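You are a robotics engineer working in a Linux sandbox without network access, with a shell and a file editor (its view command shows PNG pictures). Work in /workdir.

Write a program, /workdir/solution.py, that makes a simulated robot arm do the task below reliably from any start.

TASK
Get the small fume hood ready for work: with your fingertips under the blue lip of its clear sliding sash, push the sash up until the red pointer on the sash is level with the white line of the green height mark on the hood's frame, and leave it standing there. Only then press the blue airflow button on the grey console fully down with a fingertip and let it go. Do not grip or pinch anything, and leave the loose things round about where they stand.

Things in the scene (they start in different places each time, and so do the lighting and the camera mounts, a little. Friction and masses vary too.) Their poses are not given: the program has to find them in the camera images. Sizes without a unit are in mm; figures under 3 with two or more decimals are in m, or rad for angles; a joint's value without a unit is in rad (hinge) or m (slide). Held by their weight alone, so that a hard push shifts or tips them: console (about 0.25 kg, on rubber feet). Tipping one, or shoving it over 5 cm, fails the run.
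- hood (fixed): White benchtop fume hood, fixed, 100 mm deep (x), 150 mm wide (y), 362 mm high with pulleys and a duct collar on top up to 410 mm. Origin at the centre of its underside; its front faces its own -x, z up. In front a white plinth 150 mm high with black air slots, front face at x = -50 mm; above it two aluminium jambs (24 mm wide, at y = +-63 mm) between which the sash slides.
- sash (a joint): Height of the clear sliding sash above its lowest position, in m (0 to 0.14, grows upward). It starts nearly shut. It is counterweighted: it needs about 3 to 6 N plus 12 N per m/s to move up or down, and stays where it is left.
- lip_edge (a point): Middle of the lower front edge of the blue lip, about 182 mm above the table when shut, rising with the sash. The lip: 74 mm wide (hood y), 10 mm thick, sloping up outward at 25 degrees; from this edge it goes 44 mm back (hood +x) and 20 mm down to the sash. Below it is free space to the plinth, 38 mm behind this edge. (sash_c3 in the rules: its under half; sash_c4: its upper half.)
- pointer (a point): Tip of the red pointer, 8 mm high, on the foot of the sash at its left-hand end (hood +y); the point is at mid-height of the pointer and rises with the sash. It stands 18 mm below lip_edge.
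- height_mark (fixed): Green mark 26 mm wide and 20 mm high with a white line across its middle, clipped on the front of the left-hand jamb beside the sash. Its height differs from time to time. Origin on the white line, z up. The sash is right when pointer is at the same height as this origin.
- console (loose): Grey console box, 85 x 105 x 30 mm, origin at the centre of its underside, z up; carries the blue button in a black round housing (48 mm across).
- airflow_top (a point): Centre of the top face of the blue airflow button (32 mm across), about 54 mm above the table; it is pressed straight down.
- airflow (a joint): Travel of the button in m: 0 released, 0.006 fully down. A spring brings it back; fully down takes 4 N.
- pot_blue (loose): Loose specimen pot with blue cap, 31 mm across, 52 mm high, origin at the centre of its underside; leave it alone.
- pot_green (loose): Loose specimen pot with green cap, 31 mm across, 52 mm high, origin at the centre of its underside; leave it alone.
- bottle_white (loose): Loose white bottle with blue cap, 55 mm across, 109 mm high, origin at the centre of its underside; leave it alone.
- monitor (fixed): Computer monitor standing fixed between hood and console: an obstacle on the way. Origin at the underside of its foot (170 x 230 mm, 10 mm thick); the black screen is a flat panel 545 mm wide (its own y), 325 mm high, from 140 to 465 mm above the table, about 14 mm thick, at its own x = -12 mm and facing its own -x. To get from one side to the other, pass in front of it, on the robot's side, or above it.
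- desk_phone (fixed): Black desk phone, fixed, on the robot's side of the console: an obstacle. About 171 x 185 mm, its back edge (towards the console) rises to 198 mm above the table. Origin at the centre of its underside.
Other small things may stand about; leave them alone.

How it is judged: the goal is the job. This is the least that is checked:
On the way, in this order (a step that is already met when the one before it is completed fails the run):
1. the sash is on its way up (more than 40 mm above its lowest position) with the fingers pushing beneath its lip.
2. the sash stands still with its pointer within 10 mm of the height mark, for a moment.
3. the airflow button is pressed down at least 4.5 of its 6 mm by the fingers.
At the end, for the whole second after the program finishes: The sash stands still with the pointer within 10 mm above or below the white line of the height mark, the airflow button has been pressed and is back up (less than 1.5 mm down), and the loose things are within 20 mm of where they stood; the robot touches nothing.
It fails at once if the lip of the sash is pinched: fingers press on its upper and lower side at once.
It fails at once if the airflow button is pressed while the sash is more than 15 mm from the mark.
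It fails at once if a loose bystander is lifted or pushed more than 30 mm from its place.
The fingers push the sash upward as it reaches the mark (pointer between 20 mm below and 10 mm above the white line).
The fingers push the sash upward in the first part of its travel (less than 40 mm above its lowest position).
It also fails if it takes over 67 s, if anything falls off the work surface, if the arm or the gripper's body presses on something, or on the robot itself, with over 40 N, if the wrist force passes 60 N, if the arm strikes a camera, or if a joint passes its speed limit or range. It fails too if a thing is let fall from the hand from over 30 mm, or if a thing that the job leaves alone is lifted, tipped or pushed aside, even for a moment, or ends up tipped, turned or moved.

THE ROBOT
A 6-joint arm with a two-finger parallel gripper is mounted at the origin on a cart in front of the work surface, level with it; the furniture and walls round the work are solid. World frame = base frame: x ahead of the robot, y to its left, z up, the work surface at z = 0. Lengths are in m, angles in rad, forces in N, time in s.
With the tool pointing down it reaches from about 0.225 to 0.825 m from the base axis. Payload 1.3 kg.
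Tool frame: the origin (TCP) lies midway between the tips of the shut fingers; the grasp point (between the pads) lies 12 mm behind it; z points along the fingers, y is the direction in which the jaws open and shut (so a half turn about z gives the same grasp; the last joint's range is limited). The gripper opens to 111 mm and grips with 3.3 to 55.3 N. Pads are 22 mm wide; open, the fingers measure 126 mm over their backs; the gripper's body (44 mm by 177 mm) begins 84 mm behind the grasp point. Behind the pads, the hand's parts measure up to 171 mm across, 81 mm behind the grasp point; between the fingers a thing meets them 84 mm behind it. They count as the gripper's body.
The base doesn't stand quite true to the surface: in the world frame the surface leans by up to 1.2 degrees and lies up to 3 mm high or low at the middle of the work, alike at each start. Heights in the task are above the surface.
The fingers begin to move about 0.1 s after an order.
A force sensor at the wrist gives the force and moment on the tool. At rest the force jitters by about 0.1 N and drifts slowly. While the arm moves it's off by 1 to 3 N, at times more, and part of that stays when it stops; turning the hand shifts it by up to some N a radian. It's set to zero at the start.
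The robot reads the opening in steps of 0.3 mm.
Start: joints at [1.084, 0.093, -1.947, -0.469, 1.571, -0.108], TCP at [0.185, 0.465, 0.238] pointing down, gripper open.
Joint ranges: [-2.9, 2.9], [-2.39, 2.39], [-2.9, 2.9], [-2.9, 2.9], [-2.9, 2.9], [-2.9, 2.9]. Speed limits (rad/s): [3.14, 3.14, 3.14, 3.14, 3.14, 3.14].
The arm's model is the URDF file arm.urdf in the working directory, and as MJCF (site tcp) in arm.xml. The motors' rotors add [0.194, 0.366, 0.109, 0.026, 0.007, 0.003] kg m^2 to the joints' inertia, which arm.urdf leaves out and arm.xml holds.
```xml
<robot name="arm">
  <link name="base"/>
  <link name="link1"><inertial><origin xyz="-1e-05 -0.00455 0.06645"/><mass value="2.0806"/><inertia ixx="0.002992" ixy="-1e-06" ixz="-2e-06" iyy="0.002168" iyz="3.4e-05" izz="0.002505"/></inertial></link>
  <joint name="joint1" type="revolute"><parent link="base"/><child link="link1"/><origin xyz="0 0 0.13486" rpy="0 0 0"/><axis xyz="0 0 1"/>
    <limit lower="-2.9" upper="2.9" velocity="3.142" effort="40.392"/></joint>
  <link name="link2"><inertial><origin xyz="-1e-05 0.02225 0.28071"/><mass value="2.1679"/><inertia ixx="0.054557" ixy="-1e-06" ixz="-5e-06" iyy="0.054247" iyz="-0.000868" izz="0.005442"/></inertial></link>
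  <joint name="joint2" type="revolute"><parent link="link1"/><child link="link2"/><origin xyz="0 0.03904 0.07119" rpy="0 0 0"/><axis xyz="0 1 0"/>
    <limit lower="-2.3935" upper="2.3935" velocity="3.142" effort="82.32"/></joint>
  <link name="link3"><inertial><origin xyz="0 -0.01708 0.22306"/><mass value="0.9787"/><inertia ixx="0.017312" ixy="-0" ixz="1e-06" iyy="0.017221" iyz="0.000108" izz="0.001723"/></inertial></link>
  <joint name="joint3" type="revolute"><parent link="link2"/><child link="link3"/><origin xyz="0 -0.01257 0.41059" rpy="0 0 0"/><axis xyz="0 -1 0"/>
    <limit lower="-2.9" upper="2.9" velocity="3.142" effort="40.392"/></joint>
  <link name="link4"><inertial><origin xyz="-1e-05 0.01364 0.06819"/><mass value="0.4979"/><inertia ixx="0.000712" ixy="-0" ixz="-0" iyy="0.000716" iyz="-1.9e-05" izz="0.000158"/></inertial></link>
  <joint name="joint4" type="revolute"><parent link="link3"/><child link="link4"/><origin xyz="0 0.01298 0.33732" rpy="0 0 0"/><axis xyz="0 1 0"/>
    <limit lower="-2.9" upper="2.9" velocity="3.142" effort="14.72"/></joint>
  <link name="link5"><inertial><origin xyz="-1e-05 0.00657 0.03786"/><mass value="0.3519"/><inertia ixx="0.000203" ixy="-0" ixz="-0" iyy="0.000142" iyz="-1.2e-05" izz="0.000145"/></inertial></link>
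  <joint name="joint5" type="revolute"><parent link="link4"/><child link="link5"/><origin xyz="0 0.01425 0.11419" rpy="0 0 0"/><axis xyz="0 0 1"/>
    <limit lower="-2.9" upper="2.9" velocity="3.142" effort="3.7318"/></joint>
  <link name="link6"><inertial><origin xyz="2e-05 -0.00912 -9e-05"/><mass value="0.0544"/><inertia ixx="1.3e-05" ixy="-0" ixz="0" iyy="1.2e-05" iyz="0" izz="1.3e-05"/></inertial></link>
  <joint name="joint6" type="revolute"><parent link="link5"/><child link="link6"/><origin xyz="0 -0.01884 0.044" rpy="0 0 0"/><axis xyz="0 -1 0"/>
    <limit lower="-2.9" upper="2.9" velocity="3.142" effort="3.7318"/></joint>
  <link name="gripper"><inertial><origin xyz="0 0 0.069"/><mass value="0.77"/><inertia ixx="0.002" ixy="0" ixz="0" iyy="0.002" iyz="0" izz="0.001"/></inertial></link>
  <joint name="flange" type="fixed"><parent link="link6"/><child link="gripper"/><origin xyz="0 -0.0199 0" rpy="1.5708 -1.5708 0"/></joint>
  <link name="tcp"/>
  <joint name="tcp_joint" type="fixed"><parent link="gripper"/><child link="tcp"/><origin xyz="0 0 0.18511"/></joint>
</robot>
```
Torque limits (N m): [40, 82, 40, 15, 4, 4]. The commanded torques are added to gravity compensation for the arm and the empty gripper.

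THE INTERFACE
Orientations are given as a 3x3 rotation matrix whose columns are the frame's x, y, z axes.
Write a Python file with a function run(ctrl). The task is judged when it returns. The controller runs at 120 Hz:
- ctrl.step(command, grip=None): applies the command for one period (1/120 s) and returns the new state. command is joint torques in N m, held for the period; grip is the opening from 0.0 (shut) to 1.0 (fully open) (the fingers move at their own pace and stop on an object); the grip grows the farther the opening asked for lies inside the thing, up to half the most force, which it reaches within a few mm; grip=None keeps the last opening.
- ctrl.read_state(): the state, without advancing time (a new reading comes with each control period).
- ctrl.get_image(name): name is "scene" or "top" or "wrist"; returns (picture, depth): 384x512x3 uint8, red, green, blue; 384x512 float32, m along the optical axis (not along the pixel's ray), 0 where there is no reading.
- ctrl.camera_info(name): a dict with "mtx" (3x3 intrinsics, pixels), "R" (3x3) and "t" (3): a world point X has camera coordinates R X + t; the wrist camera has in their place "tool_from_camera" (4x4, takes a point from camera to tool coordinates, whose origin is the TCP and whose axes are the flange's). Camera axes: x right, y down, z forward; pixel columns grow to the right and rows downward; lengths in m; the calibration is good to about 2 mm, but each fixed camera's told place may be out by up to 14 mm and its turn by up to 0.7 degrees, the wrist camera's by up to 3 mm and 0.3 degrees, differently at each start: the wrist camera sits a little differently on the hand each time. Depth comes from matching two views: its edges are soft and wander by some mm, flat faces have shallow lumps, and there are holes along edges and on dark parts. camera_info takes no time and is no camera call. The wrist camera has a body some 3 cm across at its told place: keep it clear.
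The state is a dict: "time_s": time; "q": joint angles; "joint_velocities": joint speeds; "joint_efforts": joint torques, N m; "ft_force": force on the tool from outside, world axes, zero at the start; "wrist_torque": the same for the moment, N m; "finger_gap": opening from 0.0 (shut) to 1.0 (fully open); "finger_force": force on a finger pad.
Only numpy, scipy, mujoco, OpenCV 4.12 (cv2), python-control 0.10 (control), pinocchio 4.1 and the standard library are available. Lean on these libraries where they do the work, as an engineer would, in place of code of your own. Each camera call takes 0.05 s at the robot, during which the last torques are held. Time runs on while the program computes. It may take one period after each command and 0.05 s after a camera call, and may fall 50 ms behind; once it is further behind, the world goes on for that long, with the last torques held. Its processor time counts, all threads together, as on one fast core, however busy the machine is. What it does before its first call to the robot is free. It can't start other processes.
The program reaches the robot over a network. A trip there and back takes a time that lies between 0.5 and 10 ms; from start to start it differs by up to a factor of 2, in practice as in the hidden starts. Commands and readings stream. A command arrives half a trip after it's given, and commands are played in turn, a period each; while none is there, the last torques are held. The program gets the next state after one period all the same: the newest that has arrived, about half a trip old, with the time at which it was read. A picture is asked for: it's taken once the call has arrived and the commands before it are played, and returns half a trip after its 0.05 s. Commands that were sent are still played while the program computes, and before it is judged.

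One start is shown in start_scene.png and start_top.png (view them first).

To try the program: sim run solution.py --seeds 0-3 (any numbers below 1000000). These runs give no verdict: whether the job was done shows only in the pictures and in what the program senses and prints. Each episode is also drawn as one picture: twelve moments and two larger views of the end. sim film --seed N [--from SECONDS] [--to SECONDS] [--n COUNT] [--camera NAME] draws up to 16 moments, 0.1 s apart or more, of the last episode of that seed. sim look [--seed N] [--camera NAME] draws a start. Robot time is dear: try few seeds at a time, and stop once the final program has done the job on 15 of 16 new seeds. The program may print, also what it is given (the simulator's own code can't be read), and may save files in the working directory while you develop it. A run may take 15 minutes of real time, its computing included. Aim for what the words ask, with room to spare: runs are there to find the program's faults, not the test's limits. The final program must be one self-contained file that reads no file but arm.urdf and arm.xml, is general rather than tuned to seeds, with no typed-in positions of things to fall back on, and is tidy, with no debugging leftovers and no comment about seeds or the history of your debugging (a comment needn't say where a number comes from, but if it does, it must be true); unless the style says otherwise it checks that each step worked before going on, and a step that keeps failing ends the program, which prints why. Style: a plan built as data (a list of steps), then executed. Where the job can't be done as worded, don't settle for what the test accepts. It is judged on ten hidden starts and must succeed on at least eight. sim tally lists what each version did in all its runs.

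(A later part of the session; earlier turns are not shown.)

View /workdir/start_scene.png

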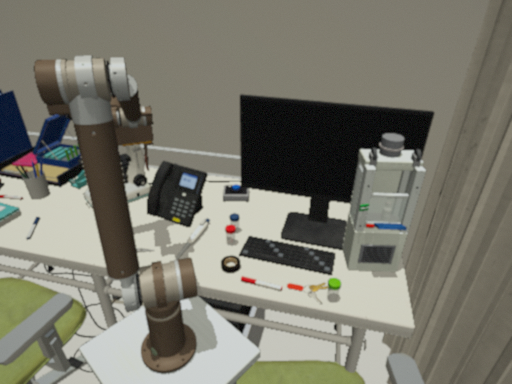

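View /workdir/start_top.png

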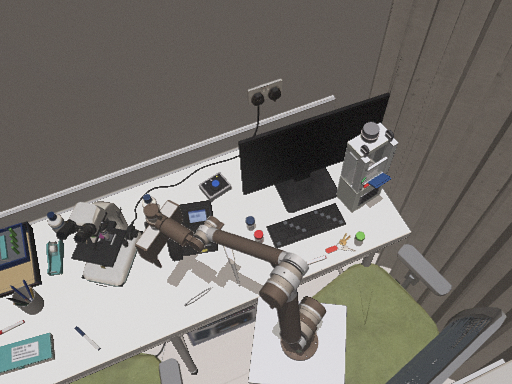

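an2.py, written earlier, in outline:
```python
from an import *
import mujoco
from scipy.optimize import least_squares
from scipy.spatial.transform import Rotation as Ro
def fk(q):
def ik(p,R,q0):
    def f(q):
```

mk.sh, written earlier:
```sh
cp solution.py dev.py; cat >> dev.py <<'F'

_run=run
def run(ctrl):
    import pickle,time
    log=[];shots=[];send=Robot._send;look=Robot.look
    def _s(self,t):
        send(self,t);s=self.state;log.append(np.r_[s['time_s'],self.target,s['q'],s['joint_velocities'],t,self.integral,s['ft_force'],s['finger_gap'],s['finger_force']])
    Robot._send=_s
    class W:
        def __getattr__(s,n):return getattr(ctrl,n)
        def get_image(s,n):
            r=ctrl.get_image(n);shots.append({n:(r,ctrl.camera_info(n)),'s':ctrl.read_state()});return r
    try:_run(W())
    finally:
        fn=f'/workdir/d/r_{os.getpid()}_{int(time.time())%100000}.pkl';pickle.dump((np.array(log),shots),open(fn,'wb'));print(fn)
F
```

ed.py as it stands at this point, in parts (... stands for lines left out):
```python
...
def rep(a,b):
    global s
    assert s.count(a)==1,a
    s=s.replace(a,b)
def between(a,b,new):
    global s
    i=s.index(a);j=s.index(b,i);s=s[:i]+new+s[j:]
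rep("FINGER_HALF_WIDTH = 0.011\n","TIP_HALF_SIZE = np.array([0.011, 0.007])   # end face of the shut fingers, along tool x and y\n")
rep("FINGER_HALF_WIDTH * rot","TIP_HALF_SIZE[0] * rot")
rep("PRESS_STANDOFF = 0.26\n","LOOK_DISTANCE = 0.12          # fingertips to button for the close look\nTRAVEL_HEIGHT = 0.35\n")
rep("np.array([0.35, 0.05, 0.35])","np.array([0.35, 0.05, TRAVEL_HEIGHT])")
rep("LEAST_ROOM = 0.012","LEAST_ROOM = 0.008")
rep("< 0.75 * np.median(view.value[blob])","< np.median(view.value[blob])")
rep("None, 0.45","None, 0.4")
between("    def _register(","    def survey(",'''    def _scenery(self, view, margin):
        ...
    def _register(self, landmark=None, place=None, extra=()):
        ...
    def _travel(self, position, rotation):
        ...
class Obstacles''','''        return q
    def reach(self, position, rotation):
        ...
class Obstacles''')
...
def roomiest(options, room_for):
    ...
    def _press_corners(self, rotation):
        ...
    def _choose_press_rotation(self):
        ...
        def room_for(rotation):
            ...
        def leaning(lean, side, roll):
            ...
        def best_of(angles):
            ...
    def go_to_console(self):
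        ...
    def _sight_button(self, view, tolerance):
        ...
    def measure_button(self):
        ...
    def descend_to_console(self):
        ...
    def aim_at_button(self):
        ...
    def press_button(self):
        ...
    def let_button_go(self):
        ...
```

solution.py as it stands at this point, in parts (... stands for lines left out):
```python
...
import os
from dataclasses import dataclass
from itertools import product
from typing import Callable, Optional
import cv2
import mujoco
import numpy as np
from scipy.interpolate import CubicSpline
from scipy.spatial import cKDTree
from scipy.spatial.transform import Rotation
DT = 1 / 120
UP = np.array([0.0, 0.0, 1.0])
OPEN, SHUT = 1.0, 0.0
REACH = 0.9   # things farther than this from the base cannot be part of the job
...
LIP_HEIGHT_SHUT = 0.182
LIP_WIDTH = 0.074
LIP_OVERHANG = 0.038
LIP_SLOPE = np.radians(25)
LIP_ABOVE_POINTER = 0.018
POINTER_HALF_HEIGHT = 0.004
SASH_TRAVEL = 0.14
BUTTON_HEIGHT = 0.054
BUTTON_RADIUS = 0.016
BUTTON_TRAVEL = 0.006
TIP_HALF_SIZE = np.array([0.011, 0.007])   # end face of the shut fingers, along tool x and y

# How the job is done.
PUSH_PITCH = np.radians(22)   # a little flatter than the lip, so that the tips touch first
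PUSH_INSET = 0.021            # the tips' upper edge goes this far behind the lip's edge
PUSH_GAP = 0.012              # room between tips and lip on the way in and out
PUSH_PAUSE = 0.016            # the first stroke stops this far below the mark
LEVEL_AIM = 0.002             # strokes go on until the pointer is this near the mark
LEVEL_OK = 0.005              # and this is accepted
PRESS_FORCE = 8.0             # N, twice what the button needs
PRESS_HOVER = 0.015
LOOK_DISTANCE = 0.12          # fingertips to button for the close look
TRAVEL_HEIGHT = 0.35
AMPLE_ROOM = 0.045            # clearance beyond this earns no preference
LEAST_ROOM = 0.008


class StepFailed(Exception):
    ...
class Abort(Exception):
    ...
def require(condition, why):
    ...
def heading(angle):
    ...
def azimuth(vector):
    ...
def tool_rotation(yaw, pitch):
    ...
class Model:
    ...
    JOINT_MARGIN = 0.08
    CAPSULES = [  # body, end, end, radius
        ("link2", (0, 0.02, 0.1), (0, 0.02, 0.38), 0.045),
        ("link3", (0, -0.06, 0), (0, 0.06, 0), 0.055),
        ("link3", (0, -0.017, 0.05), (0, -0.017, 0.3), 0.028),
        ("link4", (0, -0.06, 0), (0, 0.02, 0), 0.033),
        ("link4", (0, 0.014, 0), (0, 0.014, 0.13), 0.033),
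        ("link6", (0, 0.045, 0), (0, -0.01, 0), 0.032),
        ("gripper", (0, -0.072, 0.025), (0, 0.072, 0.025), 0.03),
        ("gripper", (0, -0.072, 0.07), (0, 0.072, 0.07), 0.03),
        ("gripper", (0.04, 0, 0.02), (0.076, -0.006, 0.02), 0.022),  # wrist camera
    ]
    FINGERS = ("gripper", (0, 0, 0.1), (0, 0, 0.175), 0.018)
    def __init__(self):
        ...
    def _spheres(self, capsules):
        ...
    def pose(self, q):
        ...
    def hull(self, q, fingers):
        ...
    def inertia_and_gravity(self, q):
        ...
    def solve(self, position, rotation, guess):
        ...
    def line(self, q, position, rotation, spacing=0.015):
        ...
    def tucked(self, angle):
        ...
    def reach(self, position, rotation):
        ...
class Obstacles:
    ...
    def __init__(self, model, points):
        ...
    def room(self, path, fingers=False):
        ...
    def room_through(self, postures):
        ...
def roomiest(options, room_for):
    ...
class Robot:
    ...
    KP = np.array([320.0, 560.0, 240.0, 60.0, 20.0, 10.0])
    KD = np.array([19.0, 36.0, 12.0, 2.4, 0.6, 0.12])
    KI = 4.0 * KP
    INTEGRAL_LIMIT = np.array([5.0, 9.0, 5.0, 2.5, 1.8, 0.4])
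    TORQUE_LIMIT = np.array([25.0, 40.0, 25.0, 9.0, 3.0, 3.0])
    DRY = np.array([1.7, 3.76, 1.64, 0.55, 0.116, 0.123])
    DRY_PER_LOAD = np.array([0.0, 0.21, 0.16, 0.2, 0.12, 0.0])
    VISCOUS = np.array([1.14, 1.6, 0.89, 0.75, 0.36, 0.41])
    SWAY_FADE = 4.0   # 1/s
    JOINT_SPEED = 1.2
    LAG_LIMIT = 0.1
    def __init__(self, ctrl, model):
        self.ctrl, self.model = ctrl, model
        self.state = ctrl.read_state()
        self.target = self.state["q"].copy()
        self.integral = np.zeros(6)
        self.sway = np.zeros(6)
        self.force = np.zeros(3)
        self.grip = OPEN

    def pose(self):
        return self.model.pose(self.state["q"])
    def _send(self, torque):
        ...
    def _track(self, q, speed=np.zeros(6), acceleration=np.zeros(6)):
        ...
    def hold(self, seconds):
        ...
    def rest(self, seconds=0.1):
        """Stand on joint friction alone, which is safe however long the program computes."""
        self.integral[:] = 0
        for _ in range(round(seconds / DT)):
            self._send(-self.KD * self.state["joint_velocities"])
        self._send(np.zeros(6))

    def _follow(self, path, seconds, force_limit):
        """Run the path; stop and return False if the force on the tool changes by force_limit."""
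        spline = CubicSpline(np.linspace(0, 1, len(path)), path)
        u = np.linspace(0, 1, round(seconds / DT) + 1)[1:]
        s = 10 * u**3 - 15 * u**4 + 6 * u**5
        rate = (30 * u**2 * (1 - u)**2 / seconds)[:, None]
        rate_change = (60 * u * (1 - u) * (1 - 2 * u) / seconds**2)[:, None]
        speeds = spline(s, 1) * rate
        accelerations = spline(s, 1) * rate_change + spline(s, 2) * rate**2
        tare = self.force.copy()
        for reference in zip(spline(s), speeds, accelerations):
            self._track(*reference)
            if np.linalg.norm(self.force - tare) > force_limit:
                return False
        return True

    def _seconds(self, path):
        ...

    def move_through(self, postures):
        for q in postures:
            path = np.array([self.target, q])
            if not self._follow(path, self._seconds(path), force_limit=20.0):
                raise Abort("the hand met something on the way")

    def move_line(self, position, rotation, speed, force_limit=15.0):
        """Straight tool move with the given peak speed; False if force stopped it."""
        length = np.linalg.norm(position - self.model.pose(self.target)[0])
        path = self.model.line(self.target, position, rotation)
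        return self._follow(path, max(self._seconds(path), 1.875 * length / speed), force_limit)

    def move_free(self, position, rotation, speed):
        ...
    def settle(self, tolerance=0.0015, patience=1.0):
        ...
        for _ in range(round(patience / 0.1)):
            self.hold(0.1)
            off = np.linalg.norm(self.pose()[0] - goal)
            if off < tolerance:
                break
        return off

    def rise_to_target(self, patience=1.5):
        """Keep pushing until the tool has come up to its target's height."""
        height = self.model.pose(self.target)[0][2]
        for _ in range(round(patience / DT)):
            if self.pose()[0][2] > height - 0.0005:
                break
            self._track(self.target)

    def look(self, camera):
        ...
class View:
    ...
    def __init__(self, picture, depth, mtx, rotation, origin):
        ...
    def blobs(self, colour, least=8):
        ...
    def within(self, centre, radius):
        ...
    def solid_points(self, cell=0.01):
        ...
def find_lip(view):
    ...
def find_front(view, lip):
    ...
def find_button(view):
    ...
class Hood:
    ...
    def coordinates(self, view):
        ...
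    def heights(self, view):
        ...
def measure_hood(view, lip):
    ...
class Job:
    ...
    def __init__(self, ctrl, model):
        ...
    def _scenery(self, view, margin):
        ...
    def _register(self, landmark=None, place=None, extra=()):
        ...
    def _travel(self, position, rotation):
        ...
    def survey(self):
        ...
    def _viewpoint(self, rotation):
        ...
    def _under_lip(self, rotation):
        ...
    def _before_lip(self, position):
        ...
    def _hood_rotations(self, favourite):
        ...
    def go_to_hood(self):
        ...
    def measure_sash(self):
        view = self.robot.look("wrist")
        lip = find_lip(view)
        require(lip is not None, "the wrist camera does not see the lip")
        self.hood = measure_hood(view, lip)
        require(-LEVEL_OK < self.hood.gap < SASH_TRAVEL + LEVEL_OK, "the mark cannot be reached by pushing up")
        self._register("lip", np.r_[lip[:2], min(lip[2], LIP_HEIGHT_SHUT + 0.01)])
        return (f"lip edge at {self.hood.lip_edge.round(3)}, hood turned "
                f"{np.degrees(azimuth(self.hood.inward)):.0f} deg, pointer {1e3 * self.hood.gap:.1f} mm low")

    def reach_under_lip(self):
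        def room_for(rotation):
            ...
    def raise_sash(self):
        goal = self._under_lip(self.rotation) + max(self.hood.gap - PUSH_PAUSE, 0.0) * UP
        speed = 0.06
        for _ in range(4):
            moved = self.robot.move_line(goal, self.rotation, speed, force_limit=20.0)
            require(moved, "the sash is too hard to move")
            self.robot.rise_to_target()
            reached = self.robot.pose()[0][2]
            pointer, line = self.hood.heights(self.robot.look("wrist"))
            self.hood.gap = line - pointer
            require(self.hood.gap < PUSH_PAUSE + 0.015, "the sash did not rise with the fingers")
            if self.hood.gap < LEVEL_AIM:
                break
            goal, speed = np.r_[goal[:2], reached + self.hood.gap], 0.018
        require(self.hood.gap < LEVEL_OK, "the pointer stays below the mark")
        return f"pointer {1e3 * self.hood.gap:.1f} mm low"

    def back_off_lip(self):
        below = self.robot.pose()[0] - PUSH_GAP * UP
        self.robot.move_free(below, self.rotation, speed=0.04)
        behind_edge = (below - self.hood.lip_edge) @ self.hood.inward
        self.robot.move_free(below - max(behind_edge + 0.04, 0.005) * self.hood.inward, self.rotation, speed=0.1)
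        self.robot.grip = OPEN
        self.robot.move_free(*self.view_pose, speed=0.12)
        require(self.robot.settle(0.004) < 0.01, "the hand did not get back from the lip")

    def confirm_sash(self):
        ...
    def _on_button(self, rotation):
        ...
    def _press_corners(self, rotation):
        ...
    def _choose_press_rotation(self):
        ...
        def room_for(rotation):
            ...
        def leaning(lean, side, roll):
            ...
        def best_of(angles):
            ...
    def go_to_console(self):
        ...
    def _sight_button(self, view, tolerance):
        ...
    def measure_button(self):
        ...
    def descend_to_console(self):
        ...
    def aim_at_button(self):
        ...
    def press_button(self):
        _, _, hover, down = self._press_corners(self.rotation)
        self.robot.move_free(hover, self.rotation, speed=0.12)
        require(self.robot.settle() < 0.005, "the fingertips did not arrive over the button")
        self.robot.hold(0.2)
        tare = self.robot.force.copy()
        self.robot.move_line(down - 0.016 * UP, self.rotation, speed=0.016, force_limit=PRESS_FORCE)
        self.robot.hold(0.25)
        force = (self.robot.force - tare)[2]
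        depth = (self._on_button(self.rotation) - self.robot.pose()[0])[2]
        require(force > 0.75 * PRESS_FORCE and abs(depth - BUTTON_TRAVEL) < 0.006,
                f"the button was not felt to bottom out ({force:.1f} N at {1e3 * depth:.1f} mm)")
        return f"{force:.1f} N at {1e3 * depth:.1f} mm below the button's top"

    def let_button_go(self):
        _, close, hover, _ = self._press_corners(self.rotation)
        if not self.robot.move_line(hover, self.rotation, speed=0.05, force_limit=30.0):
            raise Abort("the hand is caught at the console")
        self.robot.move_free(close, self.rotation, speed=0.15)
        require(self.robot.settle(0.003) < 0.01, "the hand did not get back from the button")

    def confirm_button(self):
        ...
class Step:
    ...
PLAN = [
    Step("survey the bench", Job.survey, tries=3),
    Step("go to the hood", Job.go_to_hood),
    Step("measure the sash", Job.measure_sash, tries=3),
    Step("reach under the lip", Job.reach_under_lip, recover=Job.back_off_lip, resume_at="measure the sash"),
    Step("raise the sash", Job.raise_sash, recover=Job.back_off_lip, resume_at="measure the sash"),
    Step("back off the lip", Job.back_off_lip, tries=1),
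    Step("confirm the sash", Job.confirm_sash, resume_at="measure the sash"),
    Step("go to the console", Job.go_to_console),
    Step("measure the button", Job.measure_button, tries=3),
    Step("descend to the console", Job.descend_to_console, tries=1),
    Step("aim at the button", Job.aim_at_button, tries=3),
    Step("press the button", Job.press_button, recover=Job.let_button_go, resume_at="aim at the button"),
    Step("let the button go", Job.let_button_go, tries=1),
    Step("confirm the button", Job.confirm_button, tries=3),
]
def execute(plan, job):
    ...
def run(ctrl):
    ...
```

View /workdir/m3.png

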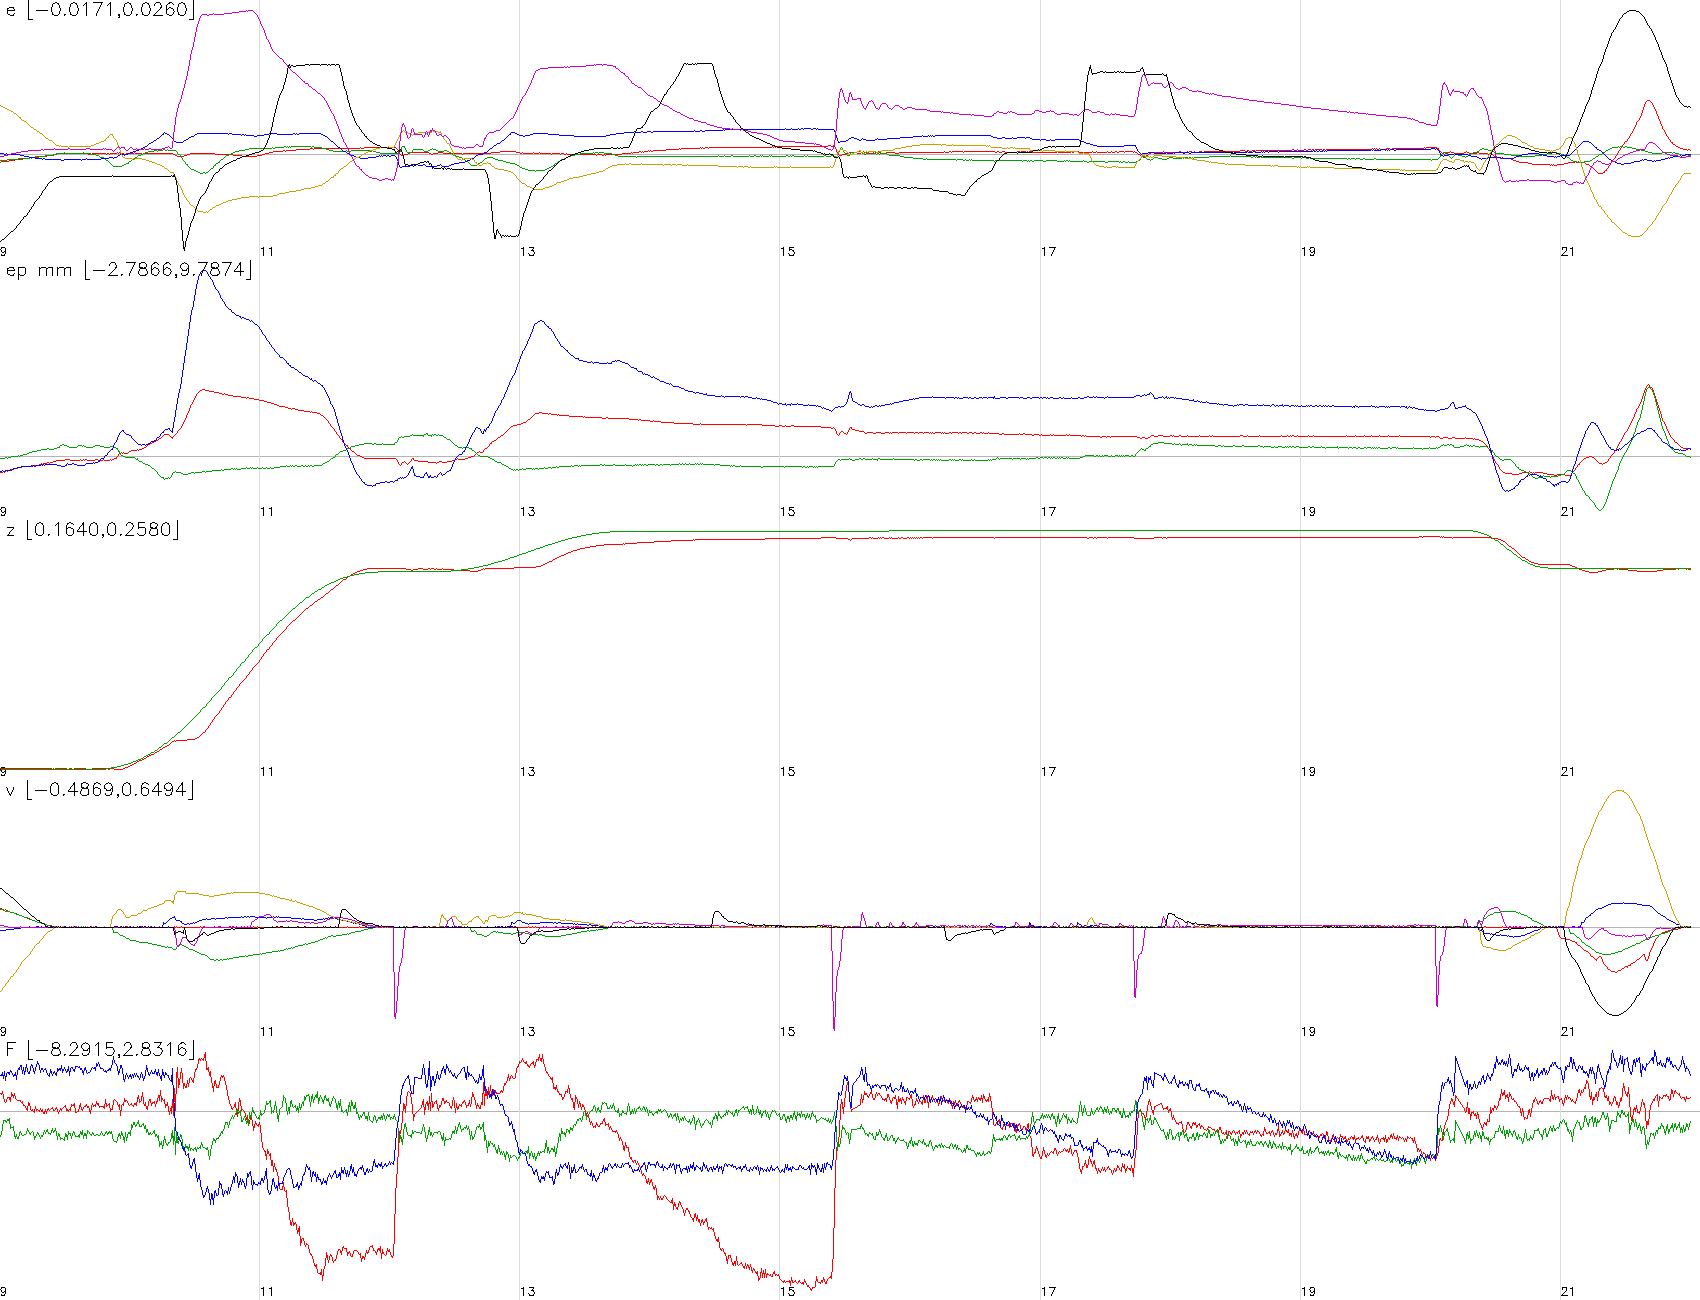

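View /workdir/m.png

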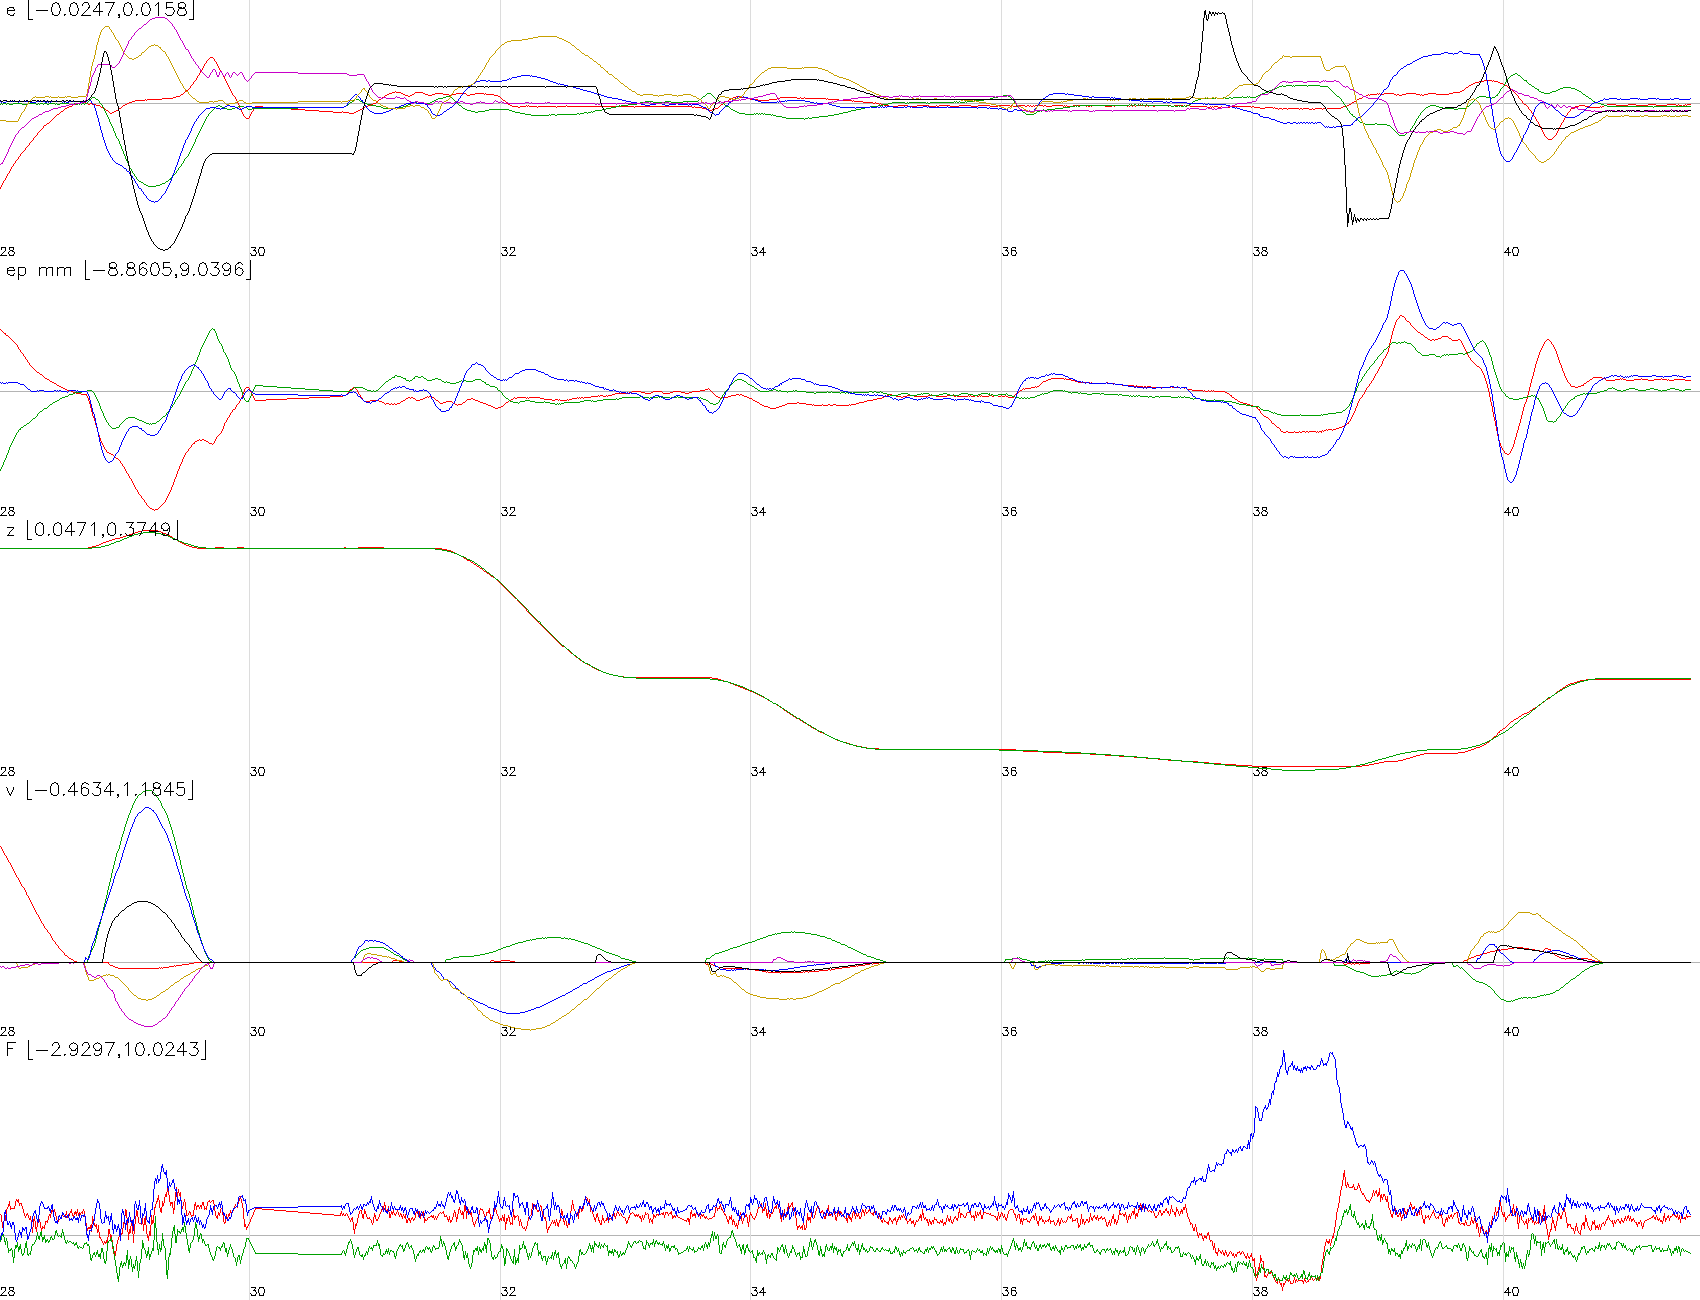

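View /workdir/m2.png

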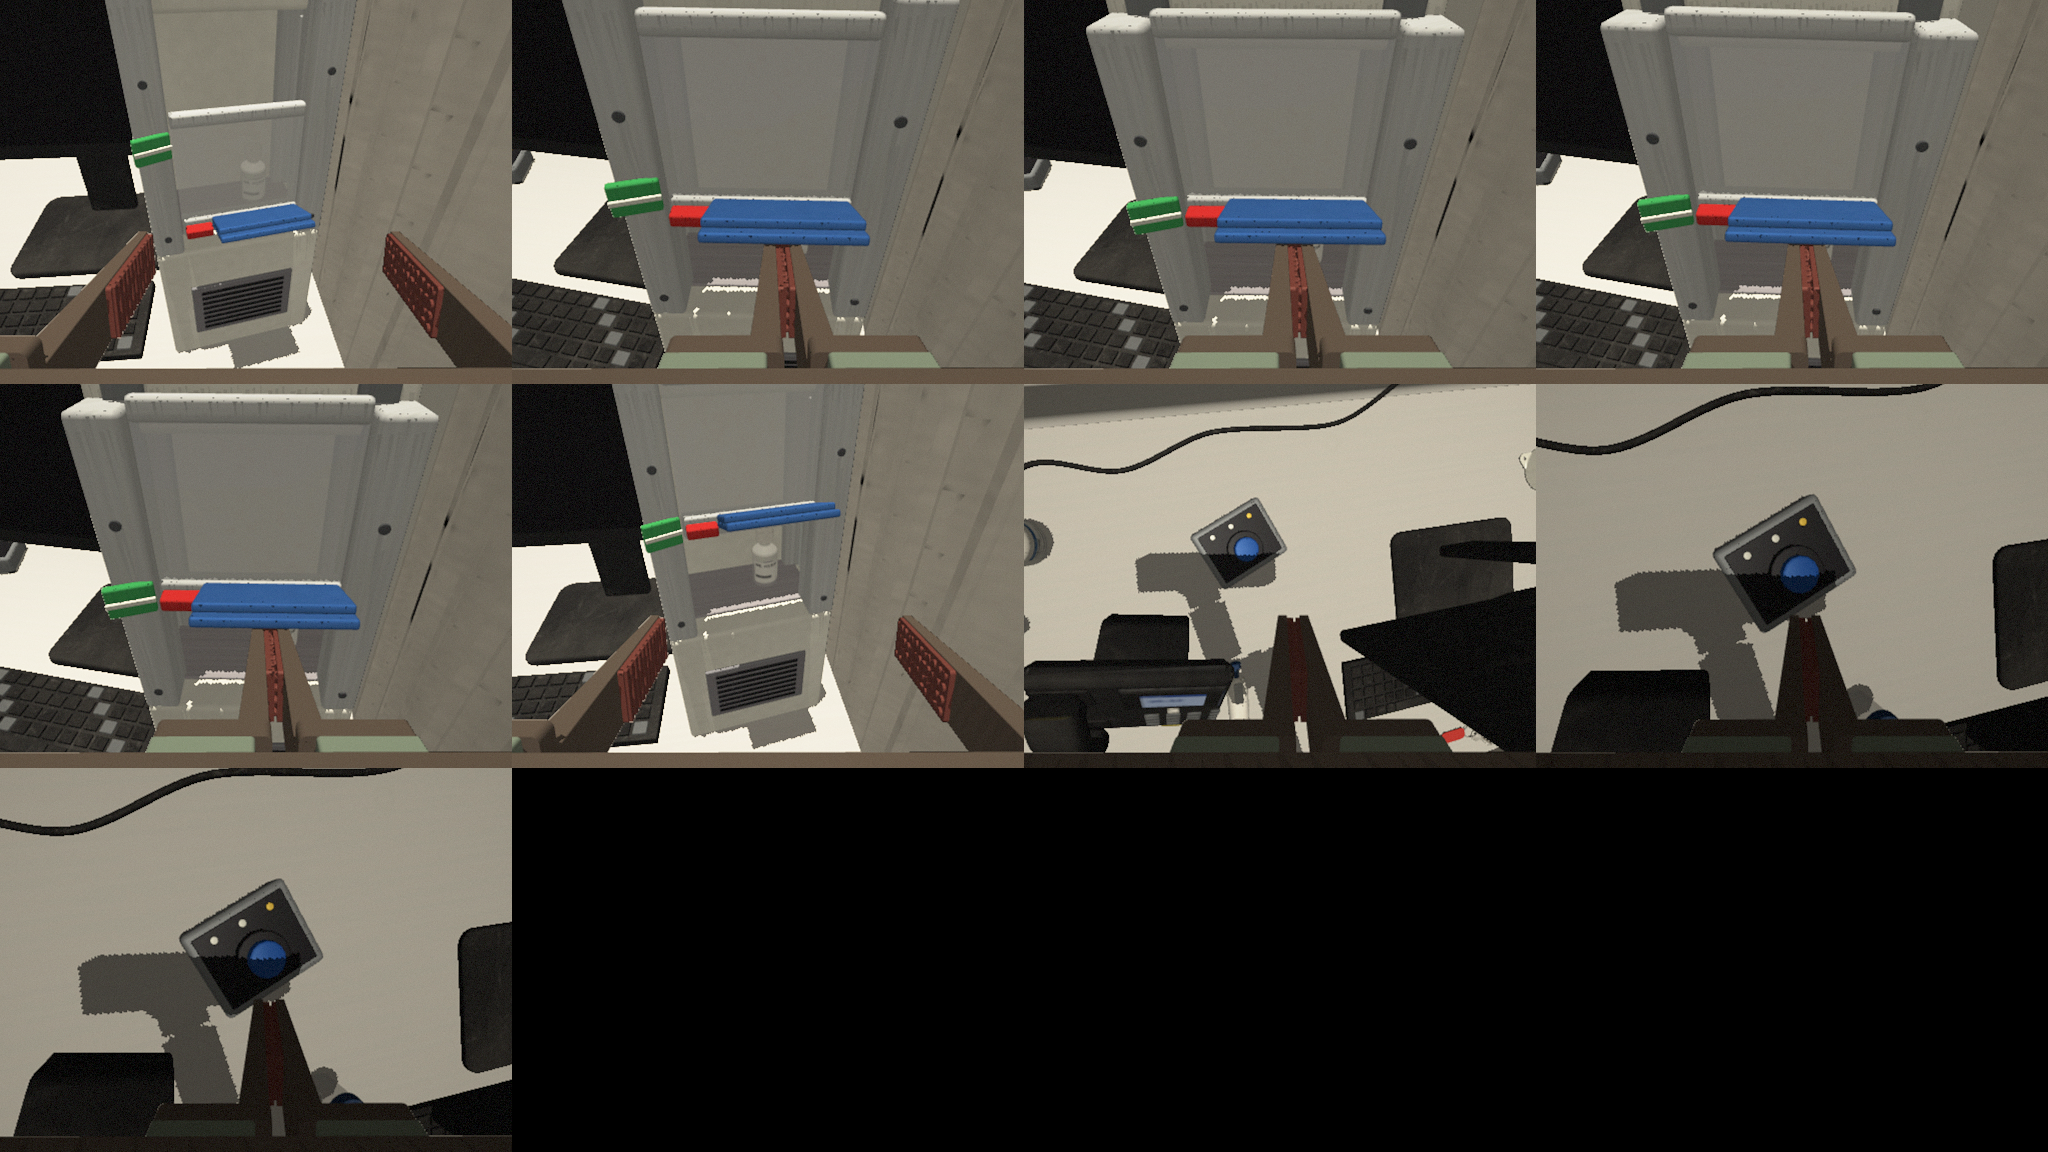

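```bash
cd /workdir; cat > fz.py <<'E'
import sys,pickle,numpy as np
from an2 import fk
from scipy.ndimage import uniform_filter1d as uf
for f in sys.argv[1:]:
    L,sh=pickle.load(open(f,'rb'));L=L[L[:,0]>L[-1,0]-8];p=np.array([fk(q)[0] for q in L[:,7:13]]);i=np.argmin(p[:,2]);F=uf(L[:,31:34],7,axis=0);i0=np.where(p[:i,2]>p[i,2]+.012)[0][-1]
    print(f)
    for k in range(i0,i+110,14):print('  %.2f'%L[k,0],np.round((p[k]-p[i0])*1e3,1),np.round(F[k]-F[i0],1))
E
python fz.py d/r_1524_25679.pkl d/r_1523_25668.pkl
```

```text
d/r_1524_25679.pkl
  37.12 [0. 0. 0.] [0. 0. 0.]
  37.23 [ 0.   0.  -1.7] [-0.4  0.3  0. ]
  37.35 [ 0.   0.  -3.5] [-0.2  0.   0.5]
  37.47 [ 0.1  0.1 -5.3] [-0.2 -0.2  0.7]
  37.58 [ 0.3  0.3 -6.3] [-1.5 -0.5  1.5]
  37.70 [ 0.3  0.3 -8. ] [-2.2 -0.8  2.1]
  37.82 [ 0.6  0.4 -9.6] [-2.5 -0.8  3. ]
  37.93 [  1.2   0.6 -10.7] [-2.5 -0.7  3.2]
  38.05 [  1.7   0.8 -11.9] [-3.3 -1.2  5. ]
  38.17 [  2.7   1.2 -11.9] [-3.7 -1.3  6.3]
  38.28 [  3.3   1.4 -12. ] [-4.  -1.5  7.6]
  38.40 [  3.4   1.5 -12. ] [-4.  -1.4  7.5]
  38.52 [  3.3   1.4 -12. ] [-3.9 -1.5  7.6]
  38.63 [  3.2   1.3 -12.1] [-1.7  0.1  8.2]
  38.75 [  2.8   0.9 -11.9] [1.4 2.1 4.5]
  38.87 [  0.8  -1.1 -11.5] [0.9 1.3 3.3]
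  38.98 [-0.8 -2.7 -8.2] [0.7 1.1 2.2]
  39.10 [-3.4 -3.8 -5.2] [-0.1  0.   0.6]
  39.22 [-5.1 -4.1 -2.7] [-0.4  0.1 -0.4]
  39.33 [-4.  -3.3  3.4] [-0.3  0.2 -0.1]
  39.45 [-3.5 -3.1  6.2] [-0.4 -0.1 -0.1]
d/r_1523_25668.pkl
  33.67 [0. 0. 0.] [0. 0. 0.]
  33.79 [-0.8 -0.5 -2.6] [ 0.   0.2 -0.1]
  33.91 [-0.5 -0.3 -3.9] [-0.1 -0.2 -0.3]
  34.02 [-0.1 -0.  -5.1] [ 0.4 -0.1 -0.3]
  34.14 [ 0.1  0.1 -6.2] [-1.  -0.5  1.2]
  34.26 [ 0.3  0.2 -7.6] [-0.8 -0.5  1.7]
  34.38 [ 0.3  0.1 -9.3] [-1.9 -0.3  2.6]
  34.49 [  0.7   0.3 -10.8] [-1.8 -0.5  3. ]
  34.61 [  1.4   0.4 -11.9] [-2.7 -0.2  4.2]
  34.73 [  2.6   0.6 -12. ] [-3.2 -0.5  5.6]
  34.84 [  3.4   0.7 -12. ] [-3.4 -0.5  7.1]
  34.96 [  3.3   0.8 -12. ] [-3.4 -0.4  7. ]
  35.08 [  3.4   0.8 -12. ] [-3.4 -0.5  7. ]
  35.19 [  3.2   0.7 -12. ] [-1.4  1.1  6.9]
  35.31 [  3.    0.5 -11.8] [2.3 1.9 4. ]
  35.42 [  0.8  -1.1 -11.3] [1.7 1.7 3. ]
  35.54 [-1.3 -2.2 -7.9] [1.6 0.9 1.5]
  35.66 [-4.  -2.9 -5.5] [1.  0.5 0.2]
  35.77 [-6.4 -2.7 -4.1] [ 0.6  0.1 -0.6]
  35.89 [-6.1 -1.3  0.4] [ 0.3  0.4 -0.4]
  36.01 [-5.2 -2.2  1.9] [ 0.5  0.3 -0.2]
```

```bash
cd /workdir; cat > ed4.py <<'E'
exec(open('ed.py').read().split('rep("FINGER_HALF')[0])
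between("    def rise_to_target","    def look(",'''    def ease_off(self):
        """Stop pushing: take the present pose as the target."""
        self.target = self.state["q"].copy()
        self.integral[:] = 0

''')
between("    def _follow(","        spline =",'''    def _follow(self, path, seconds, force_limit, until=None):
        """Run the path, or as much of it as makes until() true.

        Stops and returns False if the force on the tool changes by force_limit.
        """
''')
rep('''                return False
        return True''','''                return False
            if until and until():
                break
        return True''')
rep("speed, force_limit=15.0):","speed, force_limit=15.0, until=None):")
rep("1.875 * length / speed), force_limit)","1.875 * length / speed), force_limit, until)")
between("        goal = self._under_lip(self.rotation) + max","        require(self.hood.gap < LEVEL_OK",'''        """One long stroke and then slow ones, each ended by the tool's measured height."""
        contact = self._under_lip(self.rotation)
        height, speed = contact[2] + max(self.hood.gap - PUSH_PAUSE, 0.0), 0.05
        for _ in range(4):
            moved = self.robot.move_line(
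                np.r_[contact[:2], height + PUSH_LEAD], self.rotation, speed, force_limit=20.0,
                until=lambda: self.robot.pose()[0][2] >= height)
            self.robot.ease_off()
            require(moved, "the sash is too hard to move")
            reached = self.robot.pose()[0][2]
            pointer, line = self.hood.heights(self.robot.look("wrist"))
            self.hood.gap = line - pointer
            require(self.hood.gap < PUSH_PAUSE + 0.015, "the sash did not rise with the fingers")
            if self.hood.gap < LEVEL_AIM:
                break
            height, speed = reached + self.hood.gap - PUSH_COAST, 0.016
''')
rep("LEVEL_AIM =","PUSH_LEAD = 0.009             # the path leads the tool, which lags under load\nPUSH_COAST = 0.0005           # the sash runs on a little when a slow stroke ends\nLEVEL_AIM =")
rep('''        if not self.robot.move_line(hover''','''        self.robot.ease_off()
        if not self.robot.move_line(hover''')
open('solution.py','w').write(s)
E
python ed4.py; sh mk.sh; sim run dev.py --seeds 3,5,6
```

```text
seed 3: ran (37.31 s, 1.99 s of it while the program computed)
  peaks (forces smoothed over 0.04 s; joint_speed as a share of its limit): {'wrist_N': 9.51, 'joint_speed': 0.4}
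  printed:
      0.6 s  survey the bench: lip near [ 0.532 -0.261  0.193], button near [0.536 0.362 0.051]
      6.5 s  go to the hood: clearance 75 mm
      6.7 s  measure the sash: lip edge at [ 0.515 -0.273  0.196], hood turned 38 deg, pointer 81.3 mm low
      9.7 s  reach under the lip: clearance 63 mm
     14.4 s  raise the sash: pointer 1.2 mm low
     17.6 s  back off the lip: done
     17.8 s  confirm the sash: pointer 1.3 mm low
     24.4 s  go to the console: clearance 48 mm
     24.6 s  measure the button: button at [0.546 0.372 0.057], hand leaning 16 deg, clearance 38 mm
     28.0 s  descend to the console: done
     28.2 s  aim at the button: button at [0.546 0.373 0.057]
     33.2 s  press the button: 7.5 N at 7.9 mm below the button's top
     35.5 s  let the button go: done
     35.7 s  confirm the button: button within 3.5 mm of where it was
    The sash is at its mark and the airflow button has been pressed.
    /workdir/d/r_1661_26205.pkl
seed 5: ran (38.24 s, 1.95 s of it while the program computed)
  peaks (forces smoothed over 0.04 s; joint_speed as a share of its limit): {'wrist_N': 9.5, 'joint_speed': 0.4}
  printed:
      0.5 s  survey the bench: lip near [ 0.555 -0.237  0.175], button near [0.578 0.381 0.04 ]
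      7.1 s  go to the hood: clearance 84 mm
      7.3 s  measure the sash: lip edge at [ 0.541 -0.248  0.187], hood turned 32 deg, pointer 87.9 mm low
     10.4 s  reach under the lip: clearance 63 mm
     15.1 s  raise the sash: pointer 1.1 mm low
     18.0 s  back off the lip: done
     18.2 s  confirm the sash: pointer 1.2 mm low
     25.3 s  go to the console: clearance 50 mm
     25.5 s  measure the button: button at [0.584 0.388 0.054], hand leaning 25 deg, clearance 40 mm
     29.1 s  descend to the console: done
     29.3 s  aim at the button: button at [0.583 0.388 0.054]
     34.2 s  press the button: 8.0 N at 5.4 mm below the button's top
     36.4 s  let the button go: done
     36.6 s  confirm the button: button within 4.0 mm of where it was
    The sash is at its mark and the airflow button has been pressed.
    /workdir/d/r_1660_26209.pkl
seed 6: ran (37.21 s, 1.22 s of it while the program computed)
  peaks (forces smoothed over 0.04 s; joint_speed as a share of its limit): {'wrist_N': 9.48, 'joint_speed': 0.4}
  printed:
      0.5 s  survey the bench: lip near [ 0.578 -0.238  0.192], button near [0.545 0.404 0.056]
      6.3 s  go to the hood: clearance 79 mm
      6.5 s  measure the sash: lip edge at [ 0.553 -0.259  0.194], hood turned 41 deg, pointer 84.8 mm low
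      9.5 s  reach under the lip: clearance 55 mm
     14.4 s  raise the sash: pointer 0.8 mm low
     17.5 s  back off the lip: done
     17.7 s  confirm the sash: pointer 1.0 mm low
     24.4 s  go to the console: clearance 51 mm
     24.6 s  measure the button: button at [0.547 0.405 0.059], hand leaning 21 deg, clearance 47 mm
     27.7 s  descend to the console: done
     27.9 s  aim at the button: button at [0.548 0.406 0.059]
     33.0 s  press the button: 7.5 N at 10.2 mm below the button's top
     35.4 s  let the button go: done
     35.6 s  confirm the button: button within 2.4 mm of where it was
    The sash is at its mark and the airflow button has been pressed.
    /workdir/d/r_1662_26209.pkl
seed 3 drawn, picture: /workdir/pics/film_14_3.png
seed 5 drawn, picture: /workdir/pics/film_14_5.png
seed 6 drawn, picture: /workdir/pics/film_14_6.png
3 run
```

```bash
cd /workdir; cat > ed5.py <<'E'
exec(open('ed.py').read().split('rep("FINGER_HALF')[0])
rep("        self.grip = OPEN\n\n","        self.grip = OPEN\n        self.trace = []   # (joint angles, force) through the latest move\n\n")
rep('''        for reference in zip(spline(s), speeds, accelerations):
            self._track(*reference)
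''','''        self.trace = []
        for reference in zip(spline(s), speeds, accelerations):
            self._track(*reference)
            self.trace.append((self.state["q"].copy(), self.force.copy()))
''')
between("        depth = (self._on_button","    def let_button_go",'''        touch = [q for q, felt in self.robot.trace if (felt - tare)[2] < TOUCH_FORCE][-1]
        travel = (self.model.pose(touch)[0] - self.robot.pose()[0])[2]
        report = f"{force:.1f} N, {1e3 * travel:.1f} mm after the first touch"
        require(force > 0.7 * PRESS_FORCE and 0.5 * BUTTON_TRAVEL < travel < 1.5 * BUTTON_TRAVEL,
                f"the button was not felt to go down and bottom out ({report})")
        return report

''')
rep("PRESS_HOVER =","TOUCH_FORCE = 1.0             # N\nPRESS_HOVER =")
rep('''        self._register("lip", np.r_[lip[:2], min(lip[2], LIP_HEIGHT_SHUT + 0.01)])
''','''        if lip[2] < LIP_HEIGHT_SHUT + 0.03:   # still where the fixed cameras saw it
            self._register("lip", lip)
''')
rep('''        below = self.robot.pose()[0] - PUSH_GAP * UP
''','''        self.robot.ease_off()
        below = self.robot.pose()[0] - PUSH_GAP * UP
''')
open('solution.py','w').write(s)
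E
python ed5.py; sh mk.sh; cp dev.py fault.py; cat >> fault.py <<'E'
_m=measure_hood;_n=[0]
def measure_hood(v,l):
    h=_m(v,l);_n[0]+=1
    if _n[0]==1:h.lip_edge-=0.03*h.inward
    return h
_h=Hood.heights
def _hh(self,v):
    if _n[0]==1:return _h(Hood(self.lip_edge+.03*self.inward,self.inward),v)
    return _h(self,v)
Hood.heights=_hh
E
sim run fault.py --seeds 7; python fz.py d/r_1662_26209.pkl; sim film --seed 6 --from 23 --to 35 --n 12 --camera top
```

```text
seed 7: ran (17.76 s, 0.19 s of it while the program computed)
  peaks (forces smoothed over 0.04 s; joint_speed as a share of its limit): {'wrist_N': 3.12, 'joint_speed': 0.39}
  printed:
      0.5 s  survey the bench: lip near [ 0.546 -0.228  0.195], button near [0.555 0.363 0.053]
      7.2 s  go to the hood: clearance 74 mm
      7.4 s  measure the sash: lip edge at [ 0.503 -0.259  0.196], hood turned 31 deg, pointer 54.7 mm low
     10.3 s  reach under the lip: clearance 97 mm
     12.1 s  raise the sash FAILED: the sash did not rise with the fingers
     15.7 s  measure the sash FAILED: the red pointer is not in view
     15.9 s  measure the sash FAILED: the red pointer is not in view
     16.1 s  measure the sash FAILED: the red pointer is not in view
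    Stopped: could not measure the sash: the red pointer is not in view
    /workdir/d/r_1732_26272.pkl
seed 7 drawn, picture: /workdir/pics/film_15_7.png
1 run
d/r_1662_26209.pkl
  31.71 [0. 0. 0.] [0. 0. 0.]
  31.82 [ 0.  -0.1 -1.8] [-0.1 -0.1  0. ]
  31.94 [-0.1 -0.3 -3.9] [-0.3 -0.   0. ]
  32.06 [ 0.  -0.2 -5.4] [-0.4 -0.2  1.4]
  32.17 [ 0.1 -0.2 -6.6] [-1.  -0.5  2. ]
  32.29 [ 0.1 -0.2 -8.4] [-1.5 -1.   2.8]
  32.41 [  0.3  -0.2 -10. ] [-1.7 -1.1  3.7]
  32.52 [  0.3  -0.2 -11.6] [-2.6 -1.2  5. ]
  32.64 [  1.3   0.3 -11.8] [-2.9 -1.1  6.2]
  32.76 [  2.2   0.7 -12. ] [-3.6 -1.4  7.9]
  32.88 [  2.2   0.8 -12. ] [-3.3 -1.2  7.8]
  32.99 [  2.2   0.7 -12. ] [-3.4 -1.2  7.8]
  33.11 [  2.1   0.7 -11. ] [-1.7 -0.7  3.7]
  33.23 [ 2.1  0.7 -8.4] [-1.6 -0.5  2.5]
  33.34 [ 1.9  0.6 -5.3] [ 0.1 -0.   0.8]
  33.46 [ 0.1 -0.8 -2. ] [ 0.3 -0.4 -0. ]
  33.58 [-1.2 -0.8  3.4] [-0.1 -0.1  0.1]
  33.69 [-0.2  0.  10.3] [-0.2  0.1  0.5]
picture: /workdir/pics/part_0_6.png
```

```bash
cd /workdir; sed -i 's/travel < 1.5 \* BUTTON_TRAVEL/travel < 2 * BUTTON_TRAVEL/' solution.py; sh mk.sh; cp dev.py fault.py; cat >> fault.py <<'E'
_u=Job._under_lip;_b=Job.back_off_lip;_n=[0]
Job._under_lip=lambda s,r:_u(s,r)-(0 if _n[0] else .03)*s.hood.inward
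def _bb(s):_n[0]=1;return _b(s)
PLAN[4].recover=_bb
E
sim run fault.py --seeds 7
```

View /workdir/pics/part_0_6.png

```text
seed 7: ran (44.77 s, 1.41 s of it while the program computed)
  peaks (forces smoothed over 0.04 s; joint_speed as a share of its limit): {'wrist_N': 9.2, 'joint_speed': 0.39}
  printed:
      0.5 s  survey the bench: lip near [ 0.546 -0.228  0.195], button near [0.555 0.363 0.053]
      7.2 s  go to the hood: clearance 74 mm
      7.4 s  measure the sash: lip edge at [ 0.529 -0.244  0.196], hood turned 31 deg, pointer 54.7 mm low
     10.3 s  reach under the lip: clearance 97 mm
     12.1 s  raise the sash FAILED: the sash did not rise with the fingers
     14.9 s  measure the sash: lip edge at [ 0.529 -0.244  0.196], hood turned 31 deg, pointer 54.3 mm low
     17.8 s  reach under the lip: clearance 67 mm
     21.7 s  raise the sash: pointer 0.9 mm low
     24.7 s  back off the lip: done
     24.9 s  confirm the sash: pointer 1.2 mm low
     32.1 s  go to the console: clearance 59 mm
     32.4 s  measure the button: button at [0.558 0.368 0.056], hand leaning 17 deg, clearance 35 mm
     35.5 s  descend to the console: done
     35.7 s  aim at the button: button at [0.558 0.368 0.056]
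     40.7 s  press the button: 7.3 N, 6.5 mm after the first touch
     42.9 s  let the button go: done
     43.2 s  confirm the button: button within 3.1 mm of where it was
    The sash is at its mark and the airflow button has been pressed.
    /workdir/d/r_1788_26377.pkl
seed 7 drawn, picture: /workdir/pics/film_16_7.png
1 run
```

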